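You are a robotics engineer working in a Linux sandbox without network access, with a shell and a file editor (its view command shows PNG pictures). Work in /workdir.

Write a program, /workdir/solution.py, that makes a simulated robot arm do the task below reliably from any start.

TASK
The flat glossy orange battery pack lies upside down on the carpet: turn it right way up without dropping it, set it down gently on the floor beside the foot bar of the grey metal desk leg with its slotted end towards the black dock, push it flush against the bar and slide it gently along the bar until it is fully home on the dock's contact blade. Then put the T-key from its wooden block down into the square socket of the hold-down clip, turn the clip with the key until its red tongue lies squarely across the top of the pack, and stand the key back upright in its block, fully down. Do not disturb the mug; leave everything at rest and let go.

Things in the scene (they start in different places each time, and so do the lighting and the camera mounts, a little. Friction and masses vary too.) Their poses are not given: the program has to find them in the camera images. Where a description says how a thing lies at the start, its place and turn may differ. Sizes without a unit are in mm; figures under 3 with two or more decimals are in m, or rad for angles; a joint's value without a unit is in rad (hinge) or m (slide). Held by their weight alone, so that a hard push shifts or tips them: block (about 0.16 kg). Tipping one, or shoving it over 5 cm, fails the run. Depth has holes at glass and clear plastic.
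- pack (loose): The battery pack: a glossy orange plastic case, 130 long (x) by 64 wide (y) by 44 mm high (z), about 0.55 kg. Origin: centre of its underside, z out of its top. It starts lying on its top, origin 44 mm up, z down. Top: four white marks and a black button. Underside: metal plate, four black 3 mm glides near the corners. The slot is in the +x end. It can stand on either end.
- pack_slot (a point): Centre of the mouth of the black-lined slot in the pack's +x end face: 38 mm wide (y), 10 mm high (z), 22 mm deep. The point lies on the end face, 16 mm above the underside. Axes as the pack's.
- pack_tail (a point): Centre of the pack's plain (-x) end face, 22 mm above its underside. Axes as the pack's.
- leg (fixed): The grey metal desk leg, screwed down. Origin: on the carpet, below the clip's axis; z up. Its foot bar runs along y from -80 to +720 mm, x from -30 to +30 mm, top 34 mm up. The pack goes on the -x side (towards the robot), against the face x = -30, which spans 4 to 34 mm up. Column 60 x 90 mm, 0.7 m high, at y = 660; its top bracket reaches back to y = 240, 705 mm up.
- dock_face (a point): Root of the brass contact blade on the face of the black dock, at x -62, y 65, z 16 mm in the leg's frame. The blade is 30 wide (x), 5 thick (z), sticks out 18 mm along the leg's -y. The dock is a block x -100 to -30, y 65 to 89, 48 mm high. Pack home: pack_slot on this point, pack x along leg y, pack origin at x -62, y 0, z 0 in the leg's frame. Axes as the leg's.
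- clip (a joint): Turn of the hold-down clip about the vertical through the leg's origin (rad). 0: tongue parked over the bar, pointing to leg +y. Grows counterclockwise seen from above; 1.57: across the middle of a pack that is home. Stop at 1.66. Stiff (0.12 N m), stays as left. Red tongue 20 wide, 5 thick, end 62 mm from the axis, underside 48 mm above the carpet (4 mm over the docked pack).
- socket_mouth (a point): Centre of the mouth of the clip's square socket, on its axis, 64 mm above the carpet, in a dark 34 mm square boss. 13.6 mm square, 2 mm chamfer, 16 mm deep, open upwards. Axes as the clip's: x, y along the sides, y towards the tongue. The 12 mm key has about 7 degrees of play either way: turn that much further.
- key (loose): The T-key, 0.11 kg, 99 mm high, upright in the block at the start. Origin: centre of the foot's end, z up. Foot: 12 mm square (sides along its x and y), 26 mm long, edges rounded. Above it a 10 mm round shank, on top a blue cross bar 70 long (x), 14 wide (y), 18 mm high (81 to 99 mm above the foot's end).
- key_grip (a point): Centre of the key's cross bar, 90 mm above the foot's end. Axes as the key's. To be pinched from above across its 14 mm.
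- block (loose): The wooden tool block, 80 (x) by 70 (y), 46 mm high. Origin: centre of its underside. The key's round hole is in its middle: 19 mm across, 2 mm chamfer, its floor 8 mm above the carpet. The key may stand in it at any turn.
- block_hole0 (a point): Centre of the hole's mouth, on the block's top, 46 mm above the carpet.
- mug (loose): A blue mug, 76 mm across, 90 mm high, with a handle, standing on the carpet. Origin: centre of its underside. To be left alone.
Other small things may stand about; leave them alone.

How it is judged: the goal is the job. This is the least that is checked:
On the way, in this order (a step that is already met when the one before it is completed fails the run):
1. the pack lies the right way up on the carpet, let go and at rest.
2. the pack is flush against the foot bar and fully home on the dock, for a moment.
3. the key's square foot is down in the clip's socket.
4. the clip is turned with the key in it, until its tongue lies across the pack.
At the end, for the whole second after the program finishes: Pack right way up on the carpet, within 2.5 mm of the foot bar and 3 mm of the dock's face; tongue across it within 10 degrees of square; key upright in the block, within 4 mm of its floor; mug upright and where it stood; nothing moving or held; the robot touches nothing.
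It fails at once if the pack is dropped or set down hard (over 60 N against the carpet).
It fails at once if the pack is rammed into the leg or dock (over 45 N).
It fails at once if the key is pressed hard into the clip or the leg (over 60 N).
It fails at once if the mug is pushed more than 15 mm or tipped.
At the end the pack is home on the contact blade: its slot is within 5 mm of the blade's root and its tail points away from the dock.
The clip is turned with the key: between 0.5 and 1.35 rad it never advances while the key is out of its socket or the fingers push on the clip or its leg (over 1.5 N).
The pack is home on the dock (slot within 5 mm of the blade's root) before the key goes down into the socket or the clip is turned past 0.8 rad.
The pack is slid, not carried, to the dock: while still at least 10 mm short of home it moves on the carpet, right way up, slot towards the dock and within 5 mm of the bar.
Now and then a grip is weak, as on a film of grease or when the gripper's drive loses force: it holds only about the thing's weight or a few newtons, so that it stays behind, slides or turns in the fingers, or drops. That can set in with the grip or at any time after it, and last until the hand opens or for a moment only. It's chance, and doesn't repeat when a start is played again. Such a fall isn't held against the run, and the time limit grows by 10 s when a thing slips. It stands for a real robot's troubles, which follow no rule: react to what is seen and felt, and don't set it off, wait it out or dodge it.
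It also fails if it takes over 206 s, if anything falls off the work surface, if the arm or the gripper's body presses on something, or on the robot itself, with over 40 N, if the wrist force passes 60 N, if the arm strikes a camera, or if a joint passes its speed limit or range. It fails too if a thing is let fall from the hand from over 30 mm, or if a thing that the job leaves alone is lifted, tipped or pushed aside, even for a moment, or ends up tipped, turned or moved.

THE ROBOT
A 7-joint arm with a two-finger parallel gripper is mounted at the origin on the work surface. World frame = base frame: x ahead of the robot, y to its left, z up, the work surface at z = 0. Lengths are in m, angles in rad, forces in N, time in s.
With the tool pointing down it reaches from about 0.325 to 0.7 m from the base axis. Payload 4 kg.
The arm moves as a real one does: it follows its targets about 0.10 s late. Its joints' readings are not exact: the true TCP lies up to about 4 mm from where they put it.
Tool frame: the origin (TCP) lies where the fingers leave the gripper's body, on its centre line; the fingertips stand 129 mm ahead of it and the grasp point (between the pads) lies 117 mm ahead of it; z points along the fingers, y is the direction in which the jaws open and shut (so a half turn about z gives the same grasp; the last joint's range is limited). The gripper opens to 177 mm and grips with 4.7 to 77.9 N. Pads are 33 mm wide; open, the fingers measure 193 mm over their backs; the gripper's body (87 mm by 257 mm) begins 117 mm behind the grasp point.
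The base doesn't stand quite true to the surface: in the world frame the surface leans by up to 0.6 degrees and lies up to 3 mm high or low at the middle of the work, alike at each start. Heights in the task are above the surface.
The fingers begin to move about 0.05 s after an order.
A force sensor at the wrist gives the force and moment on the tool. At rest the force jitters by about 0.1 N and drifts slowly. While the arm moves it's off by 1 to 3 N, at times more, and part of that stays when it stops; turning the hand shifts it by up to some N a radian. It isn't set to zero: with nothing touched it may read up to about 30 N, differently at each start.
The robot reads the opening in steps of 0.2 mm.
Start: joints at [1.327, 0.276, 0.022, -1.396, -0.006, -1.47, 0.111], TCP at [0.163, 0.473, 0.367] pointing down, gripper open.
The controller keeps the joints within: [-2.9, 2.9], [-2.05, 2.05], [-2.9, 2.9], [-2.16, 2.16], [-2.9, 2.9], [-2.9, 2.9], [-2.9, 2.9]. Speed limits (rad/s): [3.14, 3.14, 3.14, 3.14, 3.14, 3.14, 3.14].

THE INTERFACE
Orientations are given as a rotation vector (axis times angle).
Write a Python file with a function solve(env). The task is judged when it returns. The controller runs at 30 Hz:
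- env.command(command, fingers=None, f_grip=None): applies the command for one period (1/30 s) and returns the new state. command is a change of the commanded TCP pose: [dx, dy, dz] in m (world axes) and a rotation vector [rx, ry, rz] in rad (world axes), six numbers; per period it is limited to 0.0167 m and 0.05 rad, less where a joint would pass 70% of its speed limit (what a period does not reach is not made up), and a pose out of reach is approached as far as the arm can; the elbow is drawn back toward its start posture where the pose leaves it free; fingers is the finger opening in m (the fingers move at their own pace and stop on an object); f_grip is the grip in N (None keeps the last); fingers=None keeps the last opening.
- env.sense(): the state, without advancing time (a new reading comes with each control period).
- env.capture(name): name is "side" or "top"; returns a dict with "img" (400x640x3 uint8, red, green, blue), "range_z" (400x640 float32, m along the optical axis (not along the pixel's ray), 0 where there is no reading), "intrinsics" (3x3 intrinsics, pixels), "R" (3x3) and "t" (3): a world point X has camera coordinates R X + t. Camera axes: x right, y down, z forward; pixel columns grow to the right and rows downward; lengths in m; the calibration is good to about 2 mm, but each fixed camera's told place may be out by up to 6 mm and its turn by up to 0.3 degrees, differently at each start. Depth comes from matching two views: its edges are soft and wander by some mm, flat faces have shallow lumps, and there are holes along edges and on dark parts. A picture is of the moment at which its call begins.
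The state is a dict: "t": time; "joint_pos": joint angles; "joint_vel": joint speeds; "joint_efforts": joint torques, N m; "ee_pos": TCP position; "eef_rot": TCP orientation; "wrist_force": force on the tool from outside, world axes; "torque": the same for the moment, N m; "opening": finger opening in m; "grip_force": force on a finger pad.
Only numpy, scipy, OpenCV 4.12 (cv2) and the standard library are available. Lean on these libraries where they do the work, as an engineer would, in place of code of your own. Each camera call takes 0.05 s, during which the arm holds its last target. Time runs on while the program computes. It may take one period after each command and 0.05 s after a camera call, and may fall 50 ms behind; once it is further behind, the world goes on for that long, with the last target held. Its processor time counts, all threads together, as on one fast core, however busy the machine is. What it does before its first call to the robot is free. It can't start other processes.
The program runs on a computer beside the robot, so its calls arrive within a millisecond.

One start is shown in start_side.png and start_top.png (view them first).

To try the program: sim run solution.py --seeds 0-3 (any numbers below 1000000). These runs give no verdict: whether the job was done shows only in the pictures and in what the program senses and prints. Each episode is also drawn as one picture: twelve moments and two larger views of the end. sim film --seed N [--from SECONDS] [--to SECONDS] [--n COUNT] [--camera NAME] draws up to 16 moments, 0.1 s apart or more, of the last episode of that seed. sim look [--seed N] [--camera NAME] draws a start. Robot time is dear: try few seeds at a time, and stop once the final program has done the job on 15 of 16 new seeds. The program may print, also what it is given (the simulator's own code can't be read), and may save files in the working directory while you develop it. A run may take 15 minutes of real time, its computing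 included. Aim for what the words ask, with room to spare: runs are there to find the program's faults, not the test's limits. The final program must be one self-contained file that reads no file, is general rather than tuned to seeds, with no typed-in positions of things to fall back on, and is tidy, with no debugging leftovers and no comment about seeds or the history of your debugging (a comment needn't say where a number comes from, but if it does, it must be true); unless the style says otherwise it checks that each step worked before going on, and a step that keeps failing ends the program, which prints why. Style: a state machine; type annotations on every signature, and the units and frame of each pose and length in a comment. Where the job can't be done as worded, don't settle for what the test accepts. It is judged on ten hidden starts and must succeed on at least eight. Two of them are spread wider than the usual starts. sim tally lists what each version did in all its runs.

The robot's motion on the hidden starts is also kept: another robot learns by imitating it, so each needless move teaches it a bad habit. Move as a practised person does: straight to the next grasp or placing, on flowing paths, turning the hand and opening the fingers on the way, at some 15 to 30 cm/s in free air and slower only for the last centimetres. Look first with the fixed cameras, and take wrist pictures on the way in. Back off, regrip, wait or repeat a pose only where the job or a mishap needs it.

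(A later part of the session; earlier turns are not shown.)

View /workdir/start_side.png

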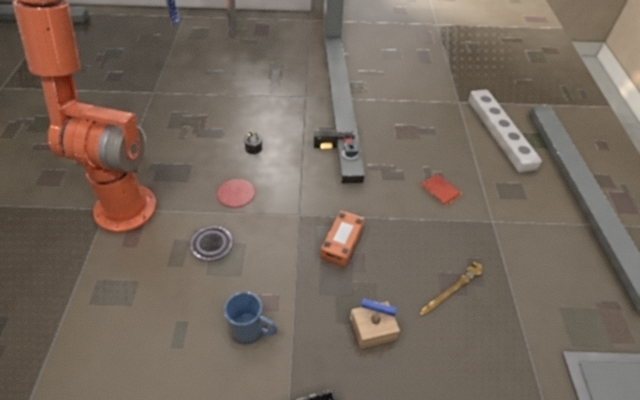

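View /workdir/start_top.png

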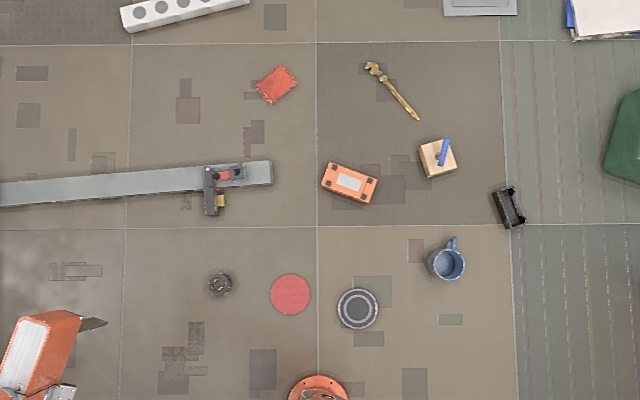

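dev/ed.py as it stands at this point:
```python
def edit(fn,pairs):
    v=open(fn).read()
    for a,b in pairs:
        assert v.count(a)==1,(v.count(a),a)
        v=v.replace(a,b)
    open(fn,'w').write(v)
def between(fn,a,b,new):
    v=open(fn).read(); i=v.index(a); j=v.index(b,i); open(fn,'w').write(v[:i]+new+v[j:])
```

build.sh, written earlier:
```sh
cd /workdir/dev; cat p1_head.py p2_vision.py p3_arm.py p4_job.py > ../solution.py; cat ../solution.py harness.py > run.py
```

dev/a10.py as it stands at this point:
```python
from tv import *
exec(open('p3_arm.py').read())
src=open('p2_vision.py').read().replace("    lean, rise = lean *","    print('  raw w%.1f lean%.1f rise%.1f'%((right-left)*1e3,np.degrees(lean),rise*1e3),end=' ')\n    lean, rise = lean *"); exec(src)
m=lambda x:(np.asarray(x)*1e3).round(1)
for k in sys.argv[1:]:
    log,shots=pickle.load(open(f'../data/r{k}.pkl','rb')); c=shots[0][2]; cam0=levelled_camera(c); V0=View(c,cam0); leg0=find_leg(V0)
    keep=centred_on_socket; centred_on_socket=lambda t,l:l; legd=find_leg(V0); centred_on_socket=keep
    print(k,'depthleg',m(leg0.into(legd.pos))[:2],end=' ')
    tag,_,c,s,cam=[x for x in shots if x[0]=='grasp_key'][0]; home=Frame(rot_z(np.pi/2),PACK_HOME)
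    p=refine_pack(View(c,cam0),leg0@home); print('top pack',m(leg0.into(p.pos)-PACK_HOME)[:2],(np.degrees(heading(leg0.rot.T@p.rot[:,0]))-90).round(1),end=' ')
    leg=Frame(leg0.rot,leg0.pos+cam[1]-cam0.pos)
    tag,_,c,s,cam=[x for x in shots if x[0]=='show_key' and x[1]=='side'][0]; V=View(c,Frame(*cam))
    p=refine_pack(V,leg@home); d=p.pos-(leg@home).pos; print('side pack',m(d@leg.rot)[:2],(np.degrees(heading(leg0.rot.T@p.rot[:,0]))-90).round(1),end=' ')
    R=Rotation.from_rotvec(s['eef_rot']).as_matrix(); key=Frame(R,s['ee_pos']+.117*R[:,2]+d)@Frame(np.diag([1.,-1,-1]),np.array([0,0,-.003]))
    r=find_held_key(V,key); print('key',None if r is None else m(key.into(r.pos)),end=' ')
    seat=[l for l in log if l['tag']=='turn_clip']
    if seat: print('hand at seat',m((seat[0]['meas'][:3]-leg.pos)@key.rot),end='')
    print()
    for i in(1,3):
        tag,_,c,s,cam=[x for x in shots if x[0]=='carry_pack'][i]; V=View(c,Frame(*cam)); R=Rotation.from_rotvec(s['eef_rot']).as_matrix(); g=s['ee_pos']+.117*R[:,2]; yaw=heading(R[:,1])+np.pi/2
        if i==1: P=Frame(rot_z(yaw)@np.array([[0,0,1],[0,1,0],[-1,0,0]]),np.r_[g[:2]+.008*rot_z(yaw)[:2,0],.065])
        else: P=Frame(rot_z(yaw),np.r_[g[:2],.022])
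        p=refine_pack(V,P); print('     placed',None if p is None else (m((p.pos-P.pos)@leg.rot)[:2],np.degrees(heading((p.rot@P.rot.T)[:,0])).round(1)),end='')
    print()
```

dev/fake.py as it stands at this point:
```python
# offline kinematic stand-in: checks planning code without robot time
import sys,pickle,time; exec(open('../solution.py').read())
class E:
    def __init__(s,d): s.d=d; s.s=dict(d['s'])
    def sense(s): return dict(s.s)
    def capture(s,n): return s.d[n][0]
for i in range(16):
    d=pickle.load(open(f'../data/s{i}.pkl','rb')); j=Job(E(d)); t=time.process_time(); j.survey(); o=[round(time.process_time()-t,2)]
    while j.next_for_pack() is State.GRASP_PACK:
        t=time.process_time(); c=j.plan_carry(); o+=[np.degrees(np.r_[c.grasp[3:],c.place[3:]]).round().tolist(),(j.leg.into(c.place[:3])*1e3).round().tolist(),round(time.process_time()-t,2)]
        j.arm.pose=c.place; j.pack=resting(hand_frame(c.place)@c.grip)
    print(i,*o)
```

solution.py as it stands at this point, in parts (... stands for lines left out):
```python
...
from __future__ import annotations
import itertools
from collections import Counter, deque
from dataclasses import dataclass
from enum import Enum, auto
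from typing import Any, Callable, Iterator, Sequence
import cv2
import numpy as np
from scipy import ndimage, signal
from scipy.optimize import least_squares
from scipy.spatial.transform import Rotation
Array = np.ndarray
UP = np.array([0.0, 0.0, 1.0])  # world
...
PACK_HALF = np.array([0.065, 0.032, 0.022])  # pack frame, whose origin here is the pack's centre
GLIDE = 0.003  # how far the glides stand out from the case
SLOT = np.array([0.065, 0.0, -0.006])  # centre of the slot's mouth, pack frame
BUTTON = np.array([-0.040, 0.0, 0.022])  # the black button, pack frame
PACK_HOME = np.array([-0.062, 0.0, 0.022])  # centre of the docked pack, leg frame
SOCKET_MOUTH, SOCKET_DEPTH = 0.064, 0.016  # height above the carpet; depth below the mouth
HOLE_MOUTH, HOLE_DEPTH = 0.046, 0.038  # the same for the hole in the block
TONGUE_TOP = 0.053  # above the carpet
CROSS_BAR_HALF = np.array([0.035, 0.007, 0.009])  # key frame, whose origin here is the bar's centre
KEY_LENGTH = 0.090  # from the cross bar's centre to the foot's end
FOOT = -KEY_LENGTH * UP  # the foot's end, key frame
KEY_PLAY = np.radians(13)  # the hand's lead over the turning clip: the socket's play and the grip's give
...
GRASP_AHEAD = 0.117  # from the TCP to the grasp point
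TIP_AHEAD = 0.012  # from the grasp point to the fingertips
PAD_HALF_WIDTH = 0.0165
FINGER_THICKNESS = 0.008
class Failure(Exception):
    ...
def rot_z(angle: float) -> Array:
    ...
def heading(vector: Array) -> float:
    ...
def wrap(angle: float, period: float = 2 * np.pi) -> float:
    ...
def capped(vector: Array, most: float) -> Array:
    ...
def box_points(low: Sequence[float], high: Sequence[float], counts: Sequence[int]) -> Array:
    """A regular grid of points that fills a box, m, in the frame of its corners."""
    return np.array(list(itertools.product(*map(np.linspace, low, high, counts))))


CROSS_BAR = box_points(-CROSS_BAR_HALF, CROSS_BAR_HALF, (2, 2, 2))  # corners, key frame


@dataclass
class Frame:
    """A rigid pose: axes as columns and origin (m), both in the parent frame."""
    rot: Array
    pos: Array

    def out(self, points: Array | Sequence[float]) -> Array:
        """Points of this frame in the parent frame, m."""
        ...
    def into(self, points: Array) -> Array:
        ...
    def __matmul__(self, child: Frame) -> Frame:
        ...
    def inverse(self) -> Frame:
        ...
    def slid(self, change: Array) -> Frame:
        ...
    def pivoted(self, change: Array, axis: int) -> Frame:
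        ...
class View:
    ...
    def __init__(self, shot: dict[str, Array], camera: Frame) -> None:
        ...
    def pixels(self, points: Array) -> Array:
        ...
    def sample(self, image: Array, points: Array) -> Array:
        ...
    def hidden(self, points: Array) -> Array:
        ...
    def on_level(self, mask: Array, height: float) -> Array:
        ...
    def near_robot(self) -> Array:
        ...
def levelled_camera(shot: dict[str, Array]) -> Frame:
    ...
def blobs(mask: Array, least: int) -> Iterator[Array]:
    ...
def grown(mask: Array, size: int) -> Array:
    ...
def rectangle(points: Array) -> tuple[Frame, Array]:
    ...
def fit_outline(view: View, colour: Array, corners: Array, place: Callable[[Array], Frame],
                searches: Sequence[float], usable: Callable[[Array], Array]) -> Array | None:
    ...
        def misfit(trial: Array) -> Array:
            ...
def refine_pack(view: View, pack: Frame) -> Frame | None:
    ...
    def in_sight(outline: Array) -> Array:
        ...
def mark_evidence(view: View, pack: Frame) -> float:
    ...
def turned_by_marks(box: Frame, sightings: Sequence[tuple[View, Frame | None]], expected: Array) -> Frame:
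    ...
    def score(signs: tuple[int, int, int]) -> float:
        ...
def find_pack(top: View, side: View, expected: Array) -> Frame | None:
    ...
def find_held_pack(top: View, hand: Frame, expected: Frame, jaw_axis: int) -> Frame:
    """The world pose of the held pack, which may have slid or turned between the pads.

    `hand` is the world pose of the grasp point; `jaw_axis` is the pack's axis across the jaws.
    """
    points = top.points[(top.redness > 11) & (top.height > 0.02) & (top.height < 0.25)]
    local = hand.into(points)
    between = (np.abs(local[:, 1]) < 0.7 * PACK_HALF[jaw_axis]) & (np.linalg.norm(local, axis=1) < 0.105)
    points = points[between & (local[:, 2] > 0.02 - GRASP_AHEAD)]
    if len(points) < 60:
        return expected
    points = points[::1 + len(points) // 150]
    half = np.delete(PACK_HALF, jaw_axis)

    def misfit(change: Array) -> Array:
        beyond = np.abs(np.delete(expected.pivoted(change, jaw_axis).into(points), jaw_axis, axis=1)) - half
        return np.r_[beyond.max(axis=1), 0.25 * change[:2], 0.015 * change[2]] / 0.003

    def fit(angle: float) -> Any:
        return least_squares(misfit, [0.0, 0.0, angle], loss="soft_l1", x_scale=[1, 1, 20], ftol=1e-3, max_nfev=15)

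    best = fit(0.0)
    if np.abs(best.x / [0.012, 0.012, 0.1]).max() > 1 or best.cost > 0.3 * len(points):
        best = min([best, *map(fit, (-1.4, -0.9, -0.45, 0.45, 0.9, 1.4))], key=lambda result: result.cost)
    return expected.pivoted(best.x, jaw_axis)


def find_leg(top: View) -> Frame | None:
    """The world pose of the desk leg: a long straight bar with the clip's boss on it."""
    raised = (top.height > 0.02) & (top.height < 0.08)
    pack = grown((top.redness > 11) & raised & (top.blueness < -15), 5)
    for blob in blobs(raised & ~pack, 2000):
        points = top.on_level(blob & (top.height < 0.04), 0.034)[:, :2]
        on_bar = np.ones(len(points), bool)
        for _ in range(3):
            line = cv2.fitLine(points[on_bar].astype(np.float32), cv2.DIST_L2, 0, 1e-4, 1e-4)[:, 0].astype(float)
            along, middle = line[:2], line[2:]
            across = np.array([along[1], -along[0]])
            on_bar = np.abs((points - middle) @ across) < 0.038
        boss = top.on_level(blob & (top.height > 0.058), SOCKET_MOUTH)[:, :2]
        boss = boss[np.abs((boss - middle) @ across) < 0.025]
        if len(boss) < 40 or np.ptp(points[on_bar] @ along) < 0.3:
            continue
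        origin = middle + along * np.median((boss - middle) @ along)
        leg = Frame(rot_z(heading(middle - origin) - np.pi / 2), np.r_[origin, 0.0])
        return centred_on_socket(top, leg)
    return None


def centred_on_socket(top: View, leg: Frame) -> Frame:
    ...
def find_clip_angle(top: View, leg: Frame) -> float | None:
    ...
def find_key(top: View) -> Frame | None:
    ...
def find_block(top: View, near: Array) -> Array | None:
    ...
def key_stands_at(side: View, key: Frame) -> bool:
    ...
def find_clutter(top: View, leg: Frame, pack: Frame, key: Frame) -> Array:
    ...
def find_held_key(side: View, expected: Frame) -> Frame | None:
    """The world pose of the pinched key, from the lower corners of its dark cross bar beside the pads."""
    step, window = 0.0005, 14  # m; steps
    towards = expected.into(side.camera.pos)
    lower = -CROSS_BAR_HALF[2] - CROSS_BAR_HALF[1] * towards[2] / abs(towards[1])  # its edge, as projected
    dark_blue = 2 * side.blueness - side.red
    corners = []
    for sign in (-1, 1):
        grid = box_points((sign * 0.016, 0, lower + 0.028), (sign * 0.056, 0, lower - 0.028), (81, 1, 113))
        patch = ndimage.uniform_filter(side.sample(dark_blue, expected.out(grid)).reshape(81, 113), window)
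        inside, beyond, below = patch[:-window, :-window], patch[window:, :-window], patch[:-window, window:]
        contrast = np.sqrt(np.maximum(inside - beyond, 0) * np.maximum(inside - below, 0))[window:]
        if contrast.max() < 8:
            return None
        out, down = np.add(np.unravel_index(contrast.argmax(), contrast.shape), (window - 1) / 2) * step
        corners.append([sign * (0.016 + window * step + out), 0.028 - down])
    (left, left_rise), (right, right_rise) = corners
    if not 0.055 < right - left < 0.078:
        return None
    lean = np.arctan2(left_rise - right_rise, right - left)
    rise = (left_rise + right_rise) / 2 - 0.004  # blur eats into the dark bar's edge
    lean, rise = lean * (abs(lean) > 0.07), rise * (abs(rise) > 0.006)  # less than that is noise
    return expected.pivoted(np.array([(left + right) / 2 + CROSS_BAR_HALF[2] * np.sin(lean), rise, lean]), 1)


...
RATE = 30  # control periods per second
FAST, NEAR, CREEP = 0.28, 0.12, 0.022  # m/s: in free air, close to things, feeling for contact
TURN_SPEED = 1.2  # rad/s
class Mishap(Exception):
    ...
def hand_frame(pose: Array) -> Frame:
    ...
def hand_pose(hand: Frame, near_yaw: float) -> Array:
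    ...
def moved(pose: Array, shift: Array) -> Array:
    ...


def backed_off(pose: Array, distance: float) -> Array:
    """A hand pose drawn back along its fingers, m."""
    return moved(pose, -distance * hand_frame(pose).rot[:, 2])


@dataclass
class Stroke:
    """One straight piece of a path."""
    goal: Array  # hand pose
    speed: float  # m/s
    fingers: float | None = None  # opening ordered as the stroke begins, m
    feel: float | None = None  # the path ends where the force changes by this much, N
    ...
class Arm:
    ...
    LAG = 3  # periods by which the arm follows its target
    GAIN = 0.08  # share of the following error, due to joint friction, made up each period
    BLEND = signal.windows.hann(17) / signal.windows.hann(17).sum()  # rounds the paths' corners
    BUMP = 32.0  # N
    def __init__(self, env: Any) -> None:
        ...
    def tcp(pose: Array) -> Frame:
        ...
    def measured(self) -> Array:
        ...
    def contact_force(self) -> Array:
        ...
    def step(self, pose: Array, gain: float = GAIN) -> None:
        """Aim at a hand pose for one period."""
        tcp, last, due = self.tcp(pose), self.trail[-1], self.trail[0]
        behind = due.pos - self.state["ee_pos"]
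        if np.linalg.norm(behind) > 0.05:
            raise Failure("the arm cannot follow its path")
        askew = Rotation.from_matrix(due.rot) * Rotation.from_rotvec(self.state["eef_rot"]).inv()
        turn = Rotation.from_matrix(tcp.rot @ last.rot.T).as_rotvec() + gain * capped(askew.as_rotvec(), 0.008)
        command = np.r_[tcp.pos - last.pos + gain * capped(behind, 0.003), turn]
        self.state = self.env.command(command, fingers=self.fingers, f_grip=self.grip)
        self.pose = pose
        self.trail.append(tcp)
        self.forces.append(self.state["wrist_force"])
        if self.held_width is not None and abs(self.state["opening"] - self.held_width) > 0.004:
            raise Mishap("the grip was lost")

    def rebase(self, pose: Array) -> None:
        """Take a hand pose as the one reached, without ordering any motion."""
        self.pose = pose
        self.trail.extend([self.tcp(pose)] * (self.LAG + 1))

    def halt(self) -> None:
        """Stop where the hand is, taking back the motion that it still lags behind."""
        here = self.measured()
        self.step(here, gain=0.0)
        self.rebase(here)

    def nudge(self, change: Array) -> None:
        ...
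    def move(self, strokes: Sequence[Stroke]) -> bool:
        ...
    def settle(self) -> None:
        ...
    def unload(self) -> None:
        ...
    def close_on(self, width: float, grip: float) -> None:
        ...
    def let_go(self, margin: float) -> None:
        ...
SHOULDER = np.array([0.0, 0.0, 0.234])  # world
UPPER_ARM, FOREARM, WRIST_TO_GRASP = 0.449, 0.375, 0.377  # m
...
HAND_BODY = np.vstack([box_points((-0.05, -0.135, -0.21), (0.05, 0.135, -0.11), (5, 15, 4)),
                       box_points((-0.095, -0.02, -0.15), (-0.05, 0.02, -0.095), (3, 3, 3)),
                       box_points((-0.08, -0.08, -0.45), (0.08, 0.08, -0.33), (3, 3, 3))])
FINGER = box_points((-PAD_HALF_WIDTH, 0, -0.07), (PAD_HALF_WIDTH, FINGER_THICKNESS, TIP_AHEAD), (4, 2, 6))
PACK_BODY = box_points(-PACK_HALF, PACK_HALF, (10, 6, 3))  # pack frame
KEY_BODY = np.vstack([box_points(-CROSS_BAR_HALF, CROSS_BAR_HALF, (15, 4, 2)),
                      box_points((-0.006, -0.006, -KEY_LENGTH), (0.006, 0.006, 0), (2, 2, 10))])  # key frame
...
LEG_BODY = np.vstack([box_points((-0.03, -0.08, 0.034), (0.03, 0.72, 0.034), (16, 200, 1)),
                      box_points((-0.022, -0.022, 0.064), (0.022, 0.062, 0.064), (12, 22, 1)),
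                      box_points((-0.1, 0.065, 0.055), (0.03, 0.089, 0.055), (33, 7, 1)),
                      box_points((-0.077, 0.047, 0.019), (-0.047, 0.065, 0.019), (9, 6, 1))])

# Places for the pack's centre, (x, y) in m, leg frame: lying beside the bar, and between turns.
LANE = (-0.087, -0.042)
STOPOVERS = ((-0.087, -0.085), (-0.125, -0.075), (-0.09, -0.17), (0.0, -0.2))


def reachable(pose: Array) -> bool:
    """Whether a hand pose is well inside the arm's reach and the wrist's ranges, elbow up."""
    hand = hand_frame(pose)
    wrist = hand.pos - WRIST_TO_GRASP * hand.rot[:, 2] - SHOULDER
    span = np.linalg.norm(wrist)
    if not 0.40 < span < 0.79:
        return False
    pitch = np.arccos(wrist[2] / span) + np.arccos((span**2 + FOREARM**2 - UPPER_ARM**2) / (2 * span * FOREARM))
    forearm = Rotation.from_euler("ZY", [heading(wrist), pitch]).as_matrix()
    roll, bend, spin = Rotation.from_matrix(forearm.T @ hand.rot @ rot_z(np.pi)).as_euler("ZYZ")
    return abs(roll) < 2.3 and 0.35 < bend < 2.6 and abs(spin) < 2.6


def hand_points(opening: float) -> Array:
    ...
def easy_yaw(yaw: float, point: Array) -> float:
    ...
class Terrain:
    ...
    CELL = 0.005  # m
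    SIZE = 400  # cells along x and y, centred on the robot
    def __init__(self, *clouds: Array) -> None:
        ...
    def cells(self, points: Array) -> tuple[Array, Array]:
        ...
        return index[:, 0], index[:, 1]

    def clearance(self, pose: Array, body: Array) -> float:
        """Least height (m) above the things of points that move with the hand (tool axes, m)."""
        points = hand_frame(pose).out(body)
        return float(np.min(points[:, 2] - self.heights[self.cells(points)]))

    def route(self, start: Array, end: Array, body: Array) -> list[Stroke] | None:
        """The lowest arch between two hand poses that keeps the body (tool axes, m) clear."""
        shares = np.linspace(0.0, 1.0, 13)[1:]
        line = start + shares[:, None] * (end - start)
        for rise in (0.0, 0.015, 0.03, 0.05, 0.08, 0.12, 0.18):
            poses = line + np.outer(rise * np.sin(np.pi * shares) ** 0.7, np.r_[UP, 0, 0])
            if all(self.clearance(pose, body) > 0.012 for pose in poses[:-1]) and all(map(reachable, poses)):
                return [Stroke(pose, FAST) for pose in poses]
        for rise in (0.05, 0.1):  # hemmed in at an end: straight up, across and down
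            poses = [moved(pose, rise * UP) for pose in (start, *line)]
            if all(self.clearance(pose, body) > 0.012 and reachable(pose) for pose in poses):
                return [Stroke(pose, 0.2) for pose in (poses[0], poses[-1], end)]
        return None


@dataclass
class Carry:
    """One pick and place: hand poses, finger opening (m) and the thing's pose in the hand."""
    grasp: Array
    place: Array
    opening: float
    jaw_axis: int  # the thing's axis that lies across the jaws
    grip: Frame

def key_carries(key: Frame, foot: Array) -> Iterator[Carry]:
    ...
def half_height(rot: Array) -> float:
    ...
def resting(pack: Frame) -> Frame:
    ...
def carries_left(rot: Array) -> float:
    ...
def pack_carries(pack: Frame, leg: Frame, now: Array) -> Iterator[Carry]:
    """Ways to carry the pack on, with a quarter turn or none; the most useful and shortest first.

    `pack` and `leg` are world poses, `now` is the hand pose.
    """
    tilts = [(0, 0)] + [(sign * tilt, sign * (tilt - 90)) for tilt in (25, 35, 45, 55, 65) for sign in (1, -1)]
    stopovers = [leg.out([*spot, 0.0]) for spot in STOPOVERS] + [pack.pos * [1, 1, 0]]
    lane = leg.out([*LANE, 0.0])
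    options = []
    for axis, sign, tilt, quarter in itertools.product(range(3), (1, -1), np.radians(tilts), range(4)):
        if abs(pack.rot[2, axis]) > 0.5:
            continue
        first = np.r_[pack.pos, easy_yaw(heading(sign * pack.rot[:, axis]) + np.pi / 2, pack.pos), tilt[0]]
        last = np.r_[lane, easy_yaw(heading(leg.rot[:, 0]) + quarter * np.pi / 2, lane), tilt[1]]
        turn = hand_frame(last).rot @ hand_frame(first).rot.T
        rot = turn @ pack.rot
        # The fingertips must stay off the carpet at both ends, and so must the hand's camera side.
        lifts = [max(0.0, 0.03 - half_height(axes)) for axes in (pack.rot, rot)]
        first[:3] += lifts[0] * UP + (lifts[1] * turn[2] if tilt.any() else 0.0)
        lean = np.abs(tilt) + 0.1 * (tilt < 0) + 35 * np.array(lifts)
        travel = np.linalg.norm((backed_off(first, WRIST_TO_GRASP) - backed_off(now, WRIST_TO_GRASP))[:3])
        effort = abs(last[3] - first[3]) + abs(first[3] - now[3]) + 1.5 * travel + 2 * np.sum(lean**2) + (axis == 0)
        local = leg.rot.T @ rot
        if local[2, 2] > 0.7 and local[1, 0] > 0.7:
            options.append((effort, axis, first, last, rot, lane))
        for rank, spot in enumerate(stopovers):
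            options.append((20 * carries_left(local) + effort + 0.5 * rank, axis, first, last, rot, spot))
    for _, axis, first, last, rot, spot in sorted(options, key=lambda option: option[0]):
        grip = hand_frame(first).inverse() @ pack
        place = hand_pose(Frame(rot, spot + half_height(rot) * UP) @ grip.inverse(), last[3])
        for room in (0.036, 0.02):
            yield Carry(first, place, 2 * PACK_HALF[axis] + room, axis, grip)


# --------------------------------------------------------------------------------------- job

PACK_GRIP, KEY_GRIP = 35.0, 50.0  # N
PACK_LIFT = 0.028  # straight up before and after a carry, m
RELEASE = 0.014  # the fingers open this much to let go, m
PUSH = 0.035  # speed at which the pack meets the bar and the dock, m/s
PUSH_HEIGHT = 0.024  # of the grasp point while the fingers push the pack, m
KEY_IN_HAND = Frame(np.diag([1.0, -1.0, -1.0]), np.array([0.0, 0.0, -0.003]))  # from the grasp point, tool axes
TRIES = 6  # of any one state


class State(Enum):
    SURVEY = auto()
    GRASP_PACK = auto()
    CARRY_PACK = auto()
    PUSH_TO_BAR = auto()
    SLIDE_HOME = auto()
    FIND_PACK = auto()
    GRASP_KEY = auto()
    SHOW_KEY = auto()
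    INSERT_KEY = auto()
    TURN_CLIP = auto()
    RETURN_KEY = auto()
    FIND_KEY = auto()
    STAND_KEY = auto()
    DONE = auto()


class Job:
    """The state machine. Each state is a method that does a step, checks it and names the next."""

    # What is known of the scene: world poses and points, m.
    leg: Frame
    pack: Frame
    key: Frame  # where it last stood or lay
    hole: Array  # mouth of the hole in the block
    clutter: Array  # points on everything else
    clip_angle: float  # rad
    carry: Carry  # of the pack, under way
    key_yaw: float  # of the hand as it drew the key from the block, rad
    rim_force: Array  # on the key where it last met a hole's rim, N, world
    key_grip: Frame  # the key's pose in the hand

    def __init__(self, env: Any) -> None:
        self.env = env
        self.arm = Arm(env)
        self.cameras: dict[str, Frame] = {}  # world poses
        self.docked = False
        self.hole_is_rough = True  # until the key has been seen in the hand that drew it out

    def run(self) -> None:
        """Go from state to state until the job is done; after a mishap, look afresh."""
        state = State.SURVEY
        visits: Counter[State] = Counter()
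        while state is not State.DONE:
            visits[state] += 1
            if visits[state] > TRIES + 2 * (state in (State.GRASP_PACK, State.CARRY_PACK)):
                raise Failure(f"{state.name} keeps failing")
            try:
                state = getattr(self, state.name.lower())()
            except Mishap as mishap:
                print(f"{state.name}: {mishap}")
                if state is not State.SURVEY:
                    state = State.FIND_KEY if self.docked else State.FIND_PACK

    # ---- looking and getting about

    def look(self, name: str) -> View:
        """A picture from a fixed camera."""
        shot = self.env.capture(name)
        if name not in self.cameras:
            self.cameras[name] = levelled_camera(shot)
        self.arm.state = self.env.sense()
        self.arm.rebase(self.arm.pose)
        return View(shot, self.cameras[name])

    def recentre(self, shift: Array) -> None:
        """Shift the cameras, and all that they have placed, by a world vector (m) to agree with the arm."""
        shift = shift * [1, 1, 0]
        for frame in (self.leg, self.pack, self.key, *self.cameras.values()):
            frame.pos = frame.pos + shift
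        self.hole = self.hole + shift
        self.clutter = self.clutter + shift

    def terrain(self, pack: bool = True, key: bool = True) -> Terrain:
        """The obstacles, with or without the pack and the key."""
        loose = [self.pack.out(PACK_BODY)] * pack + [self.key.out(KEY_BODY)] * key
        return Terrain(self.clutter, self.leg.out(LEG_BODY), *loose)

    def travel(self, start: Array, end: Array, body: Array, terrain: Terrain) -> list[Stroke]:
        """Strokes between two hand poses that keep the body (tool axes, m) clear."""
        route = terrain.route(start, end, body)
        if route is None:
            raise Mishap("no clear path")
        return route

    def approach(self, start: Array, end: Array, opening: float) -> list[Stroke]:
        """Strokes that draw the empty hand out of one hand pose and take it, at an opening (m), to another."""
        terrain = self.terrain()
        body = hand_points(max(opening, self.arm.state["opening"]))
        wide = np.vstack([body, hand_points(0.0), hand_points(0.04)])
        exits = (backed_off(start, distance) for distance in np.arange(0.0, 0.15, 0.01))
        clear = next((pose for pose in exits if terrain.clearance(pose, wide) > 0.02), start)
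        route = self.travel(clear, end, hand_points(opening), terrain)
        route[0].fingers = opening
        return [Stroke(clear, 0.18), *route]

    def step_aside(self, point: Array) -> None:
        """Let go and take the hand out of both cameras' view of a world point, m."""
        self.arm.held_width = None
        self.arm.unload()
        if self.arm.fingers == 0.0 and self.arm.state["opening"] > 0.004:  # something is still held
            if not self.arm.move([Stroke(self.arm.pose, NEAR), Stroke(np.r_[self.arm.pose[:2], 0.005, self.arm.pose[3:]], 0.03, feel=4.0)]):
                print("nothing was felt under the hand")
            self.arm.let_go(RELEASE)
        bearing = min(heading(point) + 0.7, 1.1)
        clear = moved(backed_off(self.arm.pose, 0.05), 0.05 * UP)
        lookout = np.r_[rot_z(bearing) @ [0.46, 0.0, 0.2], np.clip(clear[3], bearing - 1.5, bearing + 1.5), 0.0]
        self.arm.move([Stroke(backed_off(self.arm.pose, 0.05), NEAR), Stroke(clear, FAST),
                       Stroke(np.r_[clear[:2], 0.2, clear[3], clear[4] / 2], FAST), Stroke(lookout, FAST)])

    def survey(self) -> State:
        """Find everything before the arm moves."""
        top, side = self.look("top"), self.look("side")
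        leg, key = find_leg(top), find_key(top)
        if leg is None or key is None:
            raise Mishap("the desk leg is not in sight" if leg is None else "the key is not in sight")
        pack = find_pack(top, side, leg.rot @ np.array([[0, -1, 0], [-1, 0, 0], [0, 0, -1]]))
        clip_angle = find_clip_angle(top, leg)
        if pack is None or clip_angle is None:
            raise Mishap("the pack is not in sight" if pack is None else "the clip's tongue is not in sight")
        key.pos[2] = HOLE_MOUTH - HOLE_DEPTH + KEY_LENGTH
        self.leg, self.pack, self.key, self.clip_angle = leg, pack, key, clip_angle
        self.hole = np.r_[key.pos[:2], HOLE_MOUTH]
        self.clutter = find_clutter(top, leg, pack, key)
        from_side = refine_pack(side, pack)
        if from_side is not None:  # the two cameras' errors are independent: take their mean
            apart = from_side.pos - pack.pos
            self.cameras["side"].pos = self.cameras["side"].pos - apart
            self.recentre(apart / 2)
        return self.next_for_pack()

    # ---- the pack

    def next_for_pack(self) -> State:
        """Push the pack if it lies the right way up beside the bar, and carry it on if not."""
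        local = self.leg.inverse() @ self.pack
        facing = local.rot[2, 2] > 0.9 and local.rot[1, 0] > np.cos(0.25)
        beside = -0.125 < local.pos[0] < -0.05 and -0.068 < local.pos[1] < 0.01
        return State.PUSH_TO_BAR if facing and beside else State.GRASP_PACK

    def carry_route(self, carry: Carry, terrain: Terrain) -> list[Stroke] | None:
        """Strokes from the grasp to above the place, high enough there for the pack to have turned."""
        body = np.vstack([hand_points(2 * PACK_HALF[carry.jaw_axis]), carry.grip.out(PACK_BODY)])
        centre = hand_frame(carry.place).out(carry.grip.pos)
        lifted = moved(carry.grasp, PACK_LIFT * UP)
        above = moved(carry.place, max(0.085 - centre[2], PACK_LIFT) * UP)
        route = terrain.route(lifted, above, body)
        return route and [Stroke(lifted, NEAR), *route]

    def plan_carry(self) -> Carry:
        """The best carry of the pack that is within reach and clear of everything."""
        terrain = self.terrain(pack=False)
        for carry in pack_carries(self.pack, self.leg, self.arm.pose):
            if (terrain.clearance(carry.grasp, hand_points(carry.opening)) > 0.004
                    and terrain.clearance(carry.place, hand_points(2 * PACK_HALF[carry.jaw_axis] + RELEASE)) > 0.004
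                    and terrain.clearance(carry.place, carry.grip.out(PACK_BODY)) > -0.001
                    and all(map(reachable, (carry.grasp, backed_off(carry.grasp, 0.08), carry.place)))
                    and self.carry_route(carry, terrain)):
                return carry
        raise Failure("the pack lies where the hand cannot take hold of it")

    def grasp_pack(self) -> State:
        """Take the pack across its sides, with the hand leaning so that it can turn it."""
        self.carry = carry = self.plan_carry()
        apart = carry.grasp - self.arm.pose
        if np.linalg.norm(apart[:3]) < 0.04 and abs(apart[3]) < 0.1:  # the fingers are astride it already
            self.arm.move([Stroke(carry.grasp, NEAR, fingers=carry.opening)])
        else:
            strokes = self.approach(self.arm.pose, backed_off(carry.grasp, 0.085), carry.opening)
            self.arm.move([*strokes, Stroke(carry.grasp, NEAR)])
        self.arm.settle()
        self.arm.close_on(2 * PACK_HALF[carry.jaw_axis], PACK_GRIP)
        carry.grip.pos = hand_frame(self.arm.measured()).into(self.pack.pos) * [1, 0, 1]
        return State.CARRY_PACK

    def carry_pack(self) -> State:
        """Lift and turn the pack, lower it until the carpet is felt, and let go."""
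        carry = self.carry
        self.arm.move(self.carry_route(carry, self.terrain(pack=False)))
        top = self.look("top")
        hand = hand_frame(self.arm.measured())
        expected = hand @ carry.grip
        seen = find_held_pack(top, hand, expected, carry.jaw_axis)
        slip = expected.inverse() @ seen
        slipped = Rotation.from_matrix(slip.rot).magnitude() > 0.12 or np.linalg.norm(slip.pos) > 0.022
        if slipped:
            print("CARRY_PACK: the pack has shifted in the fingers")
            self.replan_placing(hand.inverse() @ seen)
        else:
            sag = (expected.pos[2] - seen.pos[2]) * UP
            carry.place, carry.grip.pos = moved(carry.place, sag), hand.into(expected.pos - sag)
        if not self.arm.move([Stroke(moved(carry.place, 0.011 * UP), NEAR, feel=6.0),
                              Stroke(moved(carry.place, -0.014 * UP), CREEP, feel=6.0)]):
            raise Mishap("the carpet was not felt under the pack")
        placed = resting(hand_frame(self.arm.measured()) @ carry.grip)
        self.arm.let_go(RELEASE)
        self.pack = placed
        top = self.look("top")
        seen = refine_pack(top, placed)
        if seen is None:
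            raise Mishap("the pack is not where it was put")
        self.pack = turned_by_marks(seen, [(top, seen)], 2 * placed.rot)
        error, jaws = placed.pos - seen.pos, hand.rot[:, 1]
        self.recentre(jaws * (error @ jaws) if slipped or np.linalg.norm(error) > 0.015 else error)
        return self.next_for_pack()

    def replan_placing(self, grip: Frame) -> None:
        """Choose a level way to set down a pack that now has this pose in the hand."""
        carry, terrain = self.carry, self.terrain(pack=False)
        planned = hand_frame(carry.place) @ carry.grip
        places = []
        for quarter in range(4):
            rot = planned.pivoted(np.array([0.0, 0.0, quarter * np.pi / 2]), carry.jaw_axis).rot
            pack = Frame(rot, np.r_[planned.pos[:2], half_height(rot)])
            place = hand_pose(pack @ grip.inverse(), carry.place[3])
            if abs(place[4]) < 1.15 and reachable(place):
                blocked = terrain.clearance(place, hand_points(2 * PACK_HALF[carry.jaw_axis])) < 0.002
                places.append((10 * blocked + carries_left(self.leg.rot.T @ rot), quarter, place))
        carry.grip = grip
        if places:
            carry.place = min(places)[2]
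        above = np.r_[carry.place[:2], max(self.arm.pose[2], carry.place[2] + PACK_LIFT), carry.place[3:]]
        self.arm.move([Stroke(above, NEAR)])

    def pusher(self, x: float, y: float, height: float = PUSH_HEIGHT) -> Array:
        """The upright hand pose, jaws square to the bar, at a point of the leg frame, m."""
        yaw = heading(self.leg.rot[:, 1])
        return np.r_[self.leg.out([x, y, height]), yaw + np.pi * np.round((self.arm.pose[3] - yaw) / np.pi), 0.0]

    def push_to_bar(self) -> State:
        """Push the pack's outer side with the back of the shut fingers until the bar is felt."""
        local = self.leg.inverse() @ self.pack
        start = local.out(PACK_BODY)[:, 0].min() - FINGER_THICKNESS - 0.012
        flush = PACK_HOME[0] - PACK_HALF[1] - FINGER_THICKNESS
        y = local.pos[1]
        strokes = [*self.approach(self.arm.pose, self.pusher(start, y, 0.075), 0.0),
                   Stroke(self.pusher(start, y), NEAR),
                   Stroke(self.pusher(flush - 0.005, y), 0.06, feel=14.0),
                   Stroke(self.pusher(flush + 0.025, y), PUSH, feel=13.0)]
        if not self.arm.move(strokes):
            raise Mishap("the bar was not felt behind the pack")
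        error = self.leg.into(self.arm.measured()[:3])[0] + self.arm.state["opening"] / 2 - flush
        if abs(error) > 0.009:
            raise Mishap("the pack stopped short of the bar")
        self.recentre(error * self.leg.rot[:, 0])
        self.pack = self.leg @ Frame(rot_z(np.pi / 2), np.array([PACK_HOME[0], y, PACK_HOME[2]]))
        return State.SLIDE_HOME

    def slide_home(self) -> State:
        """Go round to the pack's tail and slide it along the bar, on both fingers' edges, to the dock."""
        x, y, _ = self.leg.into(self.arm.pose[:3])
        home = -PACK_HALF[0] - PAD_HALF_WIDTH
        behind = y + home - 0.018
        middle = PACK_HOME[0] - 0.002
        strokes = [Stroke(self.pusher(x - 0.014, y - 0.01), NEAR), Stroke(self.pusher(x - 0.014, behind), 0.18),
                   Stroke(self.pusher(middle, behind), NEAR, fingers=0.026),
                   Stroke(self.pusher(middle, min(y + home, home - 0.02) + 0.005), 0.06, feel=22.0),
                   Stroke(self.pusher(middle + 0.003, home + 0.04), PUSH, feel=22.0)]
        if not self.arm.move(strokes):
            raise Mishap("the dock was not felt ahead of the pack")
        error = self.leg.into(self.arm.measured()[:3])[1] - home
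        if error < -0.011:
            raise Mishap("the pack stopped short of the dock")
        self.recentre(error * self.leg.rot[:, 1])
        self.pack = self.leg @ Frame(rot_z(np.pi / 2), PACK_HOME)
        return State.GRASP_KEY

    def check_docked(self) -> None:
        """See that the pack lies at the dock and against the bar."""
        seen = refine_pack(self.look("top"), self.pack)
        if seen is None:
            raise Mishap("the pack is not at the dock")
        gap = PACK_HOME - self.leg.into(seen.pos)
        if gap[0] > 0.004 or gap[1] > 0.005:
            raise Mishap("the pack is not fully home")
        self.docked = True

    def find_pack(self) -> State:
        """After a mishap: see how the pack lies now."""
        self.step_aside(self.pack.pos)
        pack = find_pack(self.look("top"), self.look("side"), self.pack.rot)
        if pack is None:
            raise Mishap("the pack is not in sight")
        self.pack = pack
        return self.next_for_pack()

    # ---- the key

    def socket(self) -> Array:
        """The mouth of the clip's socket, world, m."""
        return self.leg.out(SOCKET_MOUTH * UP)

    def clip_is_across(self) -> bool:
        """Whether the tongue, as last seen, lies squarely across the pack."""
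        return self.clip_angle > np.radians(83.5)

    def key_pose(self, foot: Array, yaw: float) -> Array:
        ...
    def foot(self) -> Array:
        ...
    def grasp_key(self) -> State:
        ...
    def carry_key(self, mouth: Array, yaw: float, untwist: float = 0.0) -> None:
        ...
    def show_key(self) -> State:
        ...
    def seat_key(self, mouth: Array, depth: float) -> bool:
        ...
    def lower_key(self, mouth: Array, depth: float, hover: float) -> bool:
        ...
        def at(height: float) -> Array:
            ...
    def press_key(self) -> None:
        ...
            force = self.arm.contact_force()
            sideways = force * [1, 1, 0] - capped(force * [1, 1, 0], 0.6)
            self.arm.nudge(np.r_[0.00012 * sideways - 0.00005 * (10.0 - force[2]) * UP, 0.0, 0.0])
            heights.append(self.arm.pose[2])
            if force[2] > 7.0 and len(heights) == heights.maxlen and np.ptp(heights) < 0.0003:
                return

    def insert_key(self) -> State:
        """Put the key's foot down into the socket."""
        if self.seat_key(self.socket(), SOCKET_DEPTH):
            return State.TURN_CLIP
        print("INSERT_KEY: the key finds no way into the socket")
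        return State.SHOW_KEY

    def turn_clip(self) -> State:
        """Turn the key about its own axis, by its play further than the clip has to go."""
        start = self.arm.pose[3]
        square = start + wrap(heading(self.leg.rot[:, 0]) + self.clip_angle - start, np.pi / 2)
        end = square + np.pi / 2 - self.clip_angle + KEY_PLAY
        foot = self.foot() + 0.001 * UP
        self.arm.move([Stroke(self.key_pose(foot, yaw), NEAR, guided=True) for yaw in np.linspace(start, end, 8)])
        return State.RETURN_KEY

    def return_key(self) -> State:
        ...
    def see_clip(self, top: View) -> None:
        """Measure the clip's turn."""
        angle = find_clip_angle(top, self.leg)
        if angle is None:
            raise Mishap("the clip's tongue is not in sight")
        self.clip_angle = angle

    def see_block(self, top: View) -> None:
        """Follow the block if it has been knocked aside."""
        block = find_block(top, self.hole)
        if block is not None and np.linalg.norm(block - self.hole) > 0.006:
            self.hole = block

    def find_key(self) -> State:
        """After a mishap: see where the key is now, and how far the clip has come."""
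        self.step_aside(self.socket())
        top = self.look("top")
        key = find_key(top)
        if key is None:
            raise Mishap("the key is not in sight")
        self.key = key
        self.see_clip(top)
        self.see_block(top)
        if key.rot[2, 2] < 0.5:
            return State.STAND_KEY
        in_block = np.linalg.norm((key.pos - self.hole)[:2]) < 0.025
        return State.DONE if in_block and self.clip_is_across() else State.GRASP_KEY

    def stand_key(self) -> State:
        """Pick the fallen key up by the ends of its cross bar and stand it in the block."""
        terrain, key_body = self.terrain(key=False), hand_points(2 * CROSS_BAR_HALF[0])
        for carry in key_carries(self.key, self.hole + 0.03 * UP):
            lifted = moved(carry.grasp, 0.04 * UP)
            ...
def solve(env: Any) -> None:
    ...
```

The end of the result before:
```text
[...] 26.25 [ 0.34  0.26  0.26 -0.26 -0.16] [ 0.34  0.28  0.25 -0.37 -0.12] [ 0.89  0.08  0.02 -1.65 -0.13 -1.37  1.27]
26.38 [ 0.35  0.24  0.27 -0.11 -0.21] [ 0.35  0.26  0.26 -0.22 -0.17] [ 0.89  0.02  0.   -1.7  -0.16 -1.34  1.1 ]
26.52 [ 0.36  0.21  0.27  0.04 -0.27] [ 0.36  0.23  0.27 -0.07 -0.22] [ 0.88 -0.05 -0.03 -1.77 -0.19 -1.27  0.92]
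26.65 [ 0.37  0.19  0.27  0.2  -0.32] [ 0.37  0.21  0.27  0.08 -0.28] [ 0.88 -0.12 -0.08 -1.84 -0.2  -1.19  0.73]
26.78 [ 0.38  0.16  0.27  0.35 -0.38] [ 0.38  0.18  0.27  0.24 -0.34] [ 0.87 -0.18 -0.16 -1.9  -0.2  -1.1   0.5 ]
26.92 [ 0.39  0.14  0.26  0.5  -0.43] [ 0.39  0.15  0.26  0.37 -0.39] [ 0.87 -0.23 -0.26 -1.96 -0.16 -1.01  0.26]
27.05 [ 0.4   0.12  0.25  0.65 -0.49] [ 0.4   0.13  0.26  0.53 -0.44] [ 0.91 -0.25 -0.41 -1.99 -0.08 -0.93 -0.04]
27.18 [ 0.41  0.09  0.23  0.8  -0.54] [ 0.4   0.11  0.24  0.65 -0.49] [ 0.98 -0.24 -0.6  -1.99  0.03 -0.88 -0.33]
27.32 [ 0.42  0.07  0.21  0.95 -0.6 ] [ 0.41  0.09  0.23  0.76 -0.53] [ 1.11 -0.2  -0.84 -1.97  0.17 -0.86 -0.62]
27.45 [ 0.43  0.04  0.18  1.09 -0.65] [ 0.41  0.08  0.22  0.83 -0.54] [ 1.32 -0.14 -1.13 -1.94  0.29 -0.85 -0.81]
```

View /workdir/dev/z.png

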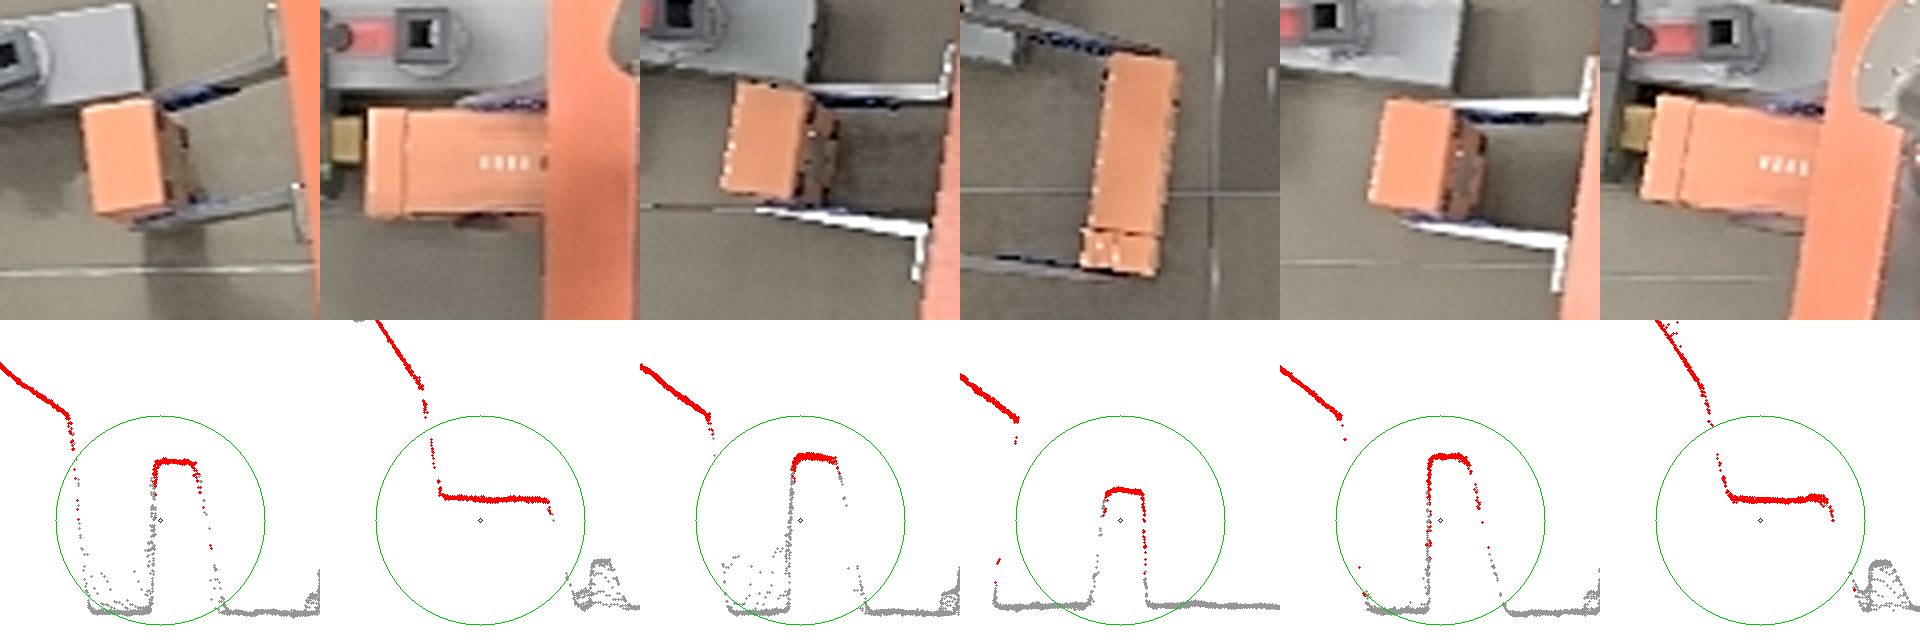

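```bash
cd /workdir/dev; python3 - <<'E'
from ed import *
between('p2_vision.py','    points = top.points[(top.redness > 11) & (top.height > 0.02) & (top.height < 0.25)]','def find_leg','''    smooth = cv2.morphologyEx(top.depth, cv2.MORPH_GRADIENT, np.ones((3, 3))) < 0.011  # not at a soft edge
    points = top.points[smooth & (top.redness > 11) & (top.height > 0.02) & (top.height < 0.25)]
    local = hand.into(points)
    between = (np.abs(local[:, 1]) < 0.7 * PACK_HALF[jaw_axis]) & (np.linalg.norm(local, axis=1) < 0.115)
    points = points[between & (local[:, 2] > 0.02 - GRASP_AHEAD)]
    if len(points) < 40:
        return expected
    points = points[::1 + len(points) // 150]
    half = np.delete(PACK_HALF, jaw_axis)

    def misfit(change: Array) -> Array:
        pose = expected.pivoted(change, jaw_axis)
        flat, camera = (np.delete(pose.into(world), jaw_axis, axis=-1) for world in (points, top.camera.pos))
        off_near_faces = np.abs((flat * np.sign(camera) - half).max(axis=1))
        outside = (np.abs(flat) - half).max(axis=1)
        return np.r_[np.maximum(off_near_faces, outside), 0.4 * change[:2], 0.006 * change[2]] / 0.003

    def fit(angle: float) -> Any:
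        return least_squares(misfit, [0.0, 0.0, angle], loss="soft_l1", x_scale=[1, 1, 20], ftol=1e-3, max_nfev=15)

    best = fit(0.0)
    if np.abs(best.x / [0.016, 0.016, 0.2]).max() > 1 or best.cost > 0.3 * len(points):
        best = min([best, *map(fit, (-1.5, -1.0, -0.5, 0.5, 1.0, 1.5))], key=lambda result: result.cost)
    span = np.ptp(points @ np.cross(hand.rot[:, 1], UP))
    turned = abs(best.x[2]) * span > 0.007  # more than the depth's lumps would account for
    return expected.pivoted(best.x * [1, 1, turned], jaw_axis)


''')
edit('p2_vision.py',[("""    towards = expected.into(side.camera.pos)
    lower = -CROSS_BAR_HALF[2] - CROSS_BAR_HALF[1] * towards[2] / abs(towards[1])  # its edge, as projected
""","""    front, lower = CROSS_BAR_HALF[1] * np.sign(expected.into(side.camera.pos)[1]), -CROSS_BAR_HALF[2]
"""),("(sign * 0.016, 0, lower + 0.028), (sign * 0.056, 0, lower - 0.028)","(sign * 0.016, front, lower + 0.028), (sign * 0.056, front, lower - 0.028)")])
between('p3_arm.py','    def route(','@dataclass\nclass Carry','''    def route(self, start: Array, end: Array, body: Array) -> list[Stroke] | None:
        """The lowest path between two hand poses that keeps the body (tool axes, m) clear."""
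        shares = np.linspace(0.0, 1.0, 13)[1:]
        line = start + shares[:, None] * (end - start)
        for rise in (0.0, 0.015, 0.03, 0.05, 0.08, 0.12):
            arch = line + np.outer(rise * np.sin(np.pi * shares) ** 0.7, np.r_[UP, 0, 0])
            if all(self.clearance(pose, body) > 0.012 for pose in arch[:-1]) and all(map(reachable, arch)):
                return [Stroke(pose, FAST) for pose in arch]
        # Hemmed in, or out of reach on the way: straight up, across (with the hand upright if need be), and down.
        for lean, rise in itertools.product((1, 0), (0.05, 0.1, 0.16)):
            first, last = moved(start, rise * UP), moved(end, rise * UP)
            corners = np.array([first, first * [1, 1, 1, 1, lean], last * [1, 1, 1, 1, lean], last])
            poses = np.linspace(corners[:-1], corners[1:], 9).reshape(-1, 5)
            if all(self.clearance(pose, body) > 0.012 and reachable(pose) for pose in poses):
                return [Stroke(pose, 0.2) for pose in (*corners, end)]
        return None


''')
edit('p3_arm.py',[("    if not 0.40 < span < 0.79:","    if not 0.40 < span < 0.79 or np.hypot(*wrist[:2]) < 0.27:"),
("(0.036, 0.02)","(0.036, 0.022, 0.014)"),("STOPOVERS = ((-0.087, -0.085)","STOPOVERS = ((-0.092, -0.085)"),
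("""        if np.linalg.norm(behind) > 0.05:
            raise Failure("the arm cannot follow its path")
""","""        if np.linalg.norm(behind) > 0.035:
            self.wait(6)
            raise Mishap("the arm cannot follow its path")
"""),
("    def halt(self)",'''    def wait(self, periods: int) -> None:
        """Leave the target as it is, and take the pose that the hand comes to as the one aimed at."""
        for _ in range(periods):
            self.state = self.env.command(np.zeros(6))
            self.forces.append(self.state["wrist_force"])
        self.rebase(self.measured())

    def halt(self)''')])
between('p4_job.py','    def step_aside','    def survey','''    def empty_hand(self) -> None:
        """After a mishap: come to rest, stop pressing, and put down whatever is still held."""
        arm = self.arm
        arm.held_width = None
        arm.unload()
        arm.wait(12)
        if arm.fingers == 0.0 and arm.state["opening"] > 0.004:
            arm.move([Stroke(moved(arm.pose, (0.005 - arm.pose[2]) * UP), 0.03, feel=4.0)])
            arm.let_go(RELEASE)

    def step_aside(self, point: Array) -> None:
        """Take the empty hand out of both cameras' view of a world point, m."""
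        bearing = min(heading(point) + 0.7, 1.1)
        drawn = backed_off(self.arm.pose, 0.05 * (self.arm.pose[2] < 0.19))
        raised = np.r_[drawn[:2], 0.2, drawn[3], drawn[4] / 3]
        lookout = np.r_[rot_z(bearing) @ [0.46, 0.0, 0.2], np.clip(drawn[3], bearing - 1.5, bearing + 1.5), 0.0]
        self.arm.move([Stroke(drawn, NEAR), Stroke(raised, FAST), Stroke(lookout, FAST)])

''')
between('p4_job.py','    def find_pack(self)','    # ---- the key','''    def find_pack(self) -> State:
        """After a mishap: see how the pack lies now, moving the hand only if it is in the way."""
        self.empty_hand()
        pack = find_pack(self.look("top"), self.look("side"), self.pack.rot)
        for point in (self.arm.pose[:3], self.socket()):
            if pack is None:
                self.step_aside(point)
                pack = find_pack(self.look("top"), self.look("side"), self.pack.rot)
        if pack is None:
            raise Failure("the pack is not in sight, or does not rest on one of its faces")
        self.pack = pack
        return self.next_for_pack()

''')
between('p4_job.py','    def find_key(self)','        self.see_block(top)\n        if key.rot','''    def find_key(self) -> State:
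        """After a mishap: see where the key is now, and how far the clip has come."""
        self.empty_hand()
        for point in [self.arm.pose[:3]] * self.clip_is_known + [self.socket()]:
            self.step_aside(point)
            top = self.look("top")
            key = find_key(top)
            if key is not None:
                break
        else:
            raise Failure("the key is not in sight")
        self.key = key
        if not self.clip_is_known:
            self.see_clip(top)
''')
edit('p4_job.py',[("        self.clip_angle = angle\n","        self.clip_angle, self.clip_is_known = angle, True\n"),
("        self.docked = False\n","        self.docked = False\n        self.clip_is_known = True  # no longer so from when it is turned until it is seen again\n"),
("        foot = self.foot() + 0.001 * UP\n","        foot = self.foot() + 0.001 * UP\n        self.clip_is_known = False\n"),
("""        if np.linalg.norm(apart[:3]) < 0.04 and abs(apart[3]) < 0.1:  # the fingers are astride it already
""","""        width = 2 * PACK_HALF[carry.jaw_axis]
        if np.linalg.norm(apart[:3]) < 0.04 and abs(apart[3]) < 0.1 and self.arm.state["opening"] > width:  # astride
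"""),("self.arm.close_on(2 * PACK_HALF[carry.jaw_axis], PACK_GRIP)","self.arm.close_on(width, PACK_GRIP)"),
("""        self.arm.move(self.carry_route(carry, self.terrain(pack=False)))
""","""        route = self.carry_route(carry, self.terrain(pack=False))
        if route is None:
            raise Mishap("no clear path")
        try:
            self.arm.move(route)
        finally:  # if it falls, it most likely lands as it was last held
            self.pack = hand_frame(self.arm.measured()) @ carry.grip
"""),
("slipped = Rotation.from_matrix(slip.rot).magnitude() > 0.12 or","slipped = Rotation.from_matrix(slip.rot).magnitude() > 0.01 or"),
("if not self.arm.move([Stroke(moved(carry.place, 0.011 * UP), NEAR, feel=6.0),\n                              Stroke(moved(carry.place, -0.014 * UP)","if not self.arm.move([Stroke(moved(carry.place, 0.010 * UP), NEAR, feel=6.0),\n                              Stroke(moved(carry.place, -0.02 * UP)"),
])
E
sh build.sh; cat > a12.py <<'E'
import sys,pickle,glob; exec(open('../solution.py').read())
m=lambda x:(np.asarray(x)*1e3).round(1)
for f in sys.argv[1:] or glob.glob('../data/r*.pkl'):
    log,shots=pickle.load(open(f,'rb')); o=[f[8:]]
    for tag,n,c,s,cam in shots:
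        if tag!='carry_pack' or s['grip_force']<5 or s['opening']>.07: continue
        V=View(c,Frame(*cam)); R=Rotation.from_rotvec(s['eef_rot']).as_matrix(); hand=Frame(R,s['ee_pos']+.117*R[:,2]); yaw=heading(R[:,1])+np.pi/2; g=hand.pos
        P=Frame(rot_z(yaw)@np.array([[0,0,1],[0,1,0],[-1,0,0]]),g+.008*rot_z(yaw)[:,0]) if hand_pose(hand,0)[4]<-.7 else Frame(rot_z(yaw),g-.008*UP)
        for a in (0,.3,-.7,1.5):
            Q=hand@Frame(Rotation.from_euler('y',a).as_matrix(),np.zeros(3))@hand.inverse()@P
            r=find_held_pack(V,hand,Q,1); o.append(f'{m(r.pos-P.pos)[1:].round()}{wrap(np.degrees(Rotation.from_matrix(P.rot.T@r.rot).as_rotvec()[1]),180):.0f}')
        o.append('\n      ')
    c=shots[0][2]; cam0=levelled_camera(c); leg0=find_leg(View(c,cam0)); S=[x for x in shots if x[0] in('show_key','insert_key') and x[1]=='side']
    if S:
        cam=[x for x in shots if x[0]=='grasp_key'][-1][4]; leg=Frame(leg0.rot,leg0.pos+cam[1]-cam0.pos); home=leg@Frame(rot_z(np.pi/2),PACK_HOME)
        tag,_,c,s,cam=S[0]; V=View(c,Frame(*cam)); d=refine_pack(V,home).pos-home.pos
        R=Rotation.from_rotvec(s['eef_rot']).as_matrix(); key=Frame(R,s['ee_pos']+.117*R[:,2]+d)@KEY_IN_HAND; r=find_held_key(V,key)
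        seat=[l for l in log if l['tag']=='turn_clip']
        o+=['KEY',None if r is None else m(key.into(r.pos)),'true',m((leg.pos-seat[3]['meas'][:3])@key.rot)[:2] if seat else None]
    print(*o)
E
python3 a12.py
```

```text
r331985.pkl [ 4. -2.]0 [ 4. -2.]1 [ 3. -2.]2 [ 3. -2.]2 
       [-0.  6.]0 [2. 6.]-0 [-2.  6.]-0 [8. 6.]-0 
       KEY [-3.2 -0.  -0. ] true [-1.6  0.1]
r222525.pkl [ 9. -7.]0 [ 9. -7.]2 [ 9. -7.]3 [ 9. -7.]2 
       [ 2. -4.]0 [11. -4.]2 [10. -4.]1 [10. -4.]2 
       [0. 7.]0 [2. 7.]1 [-3.  7.]2 [8. 7.]1 
       KEY [-4.8 -0.   0. ] true [-4.8 -0. ]
r549008.pkl [ 3. -2.]0 [ 3. -2.]7 [ 2. -2.]7 [ 2. -2.]8 
      
r324444.pkl [-0.  2.]0 [3. 2.]1 [3. 2.]1 [3. 2.]1 
       [0. 7.]0 [2. 7.]1 [-3.  8.]1 [8. 7.]1 
       [0. 3.]0 [2. 2.]2 [-5.  3.]2 [8. 2.]2 
       KEY [-4.3 -0.  -0. ] true [-3.8  0.5]
r437603.pkl [ 3. -3.]0 [ 3. -3.]5 [ 2. -3.]5 [ 2. -3.]6 
       [0. 5.]0 [2. 5.]1 [-5.  5.]1 [8. 5.]1 
       KEY [-1. -0.  0.] true [-1.3  0.3]
```

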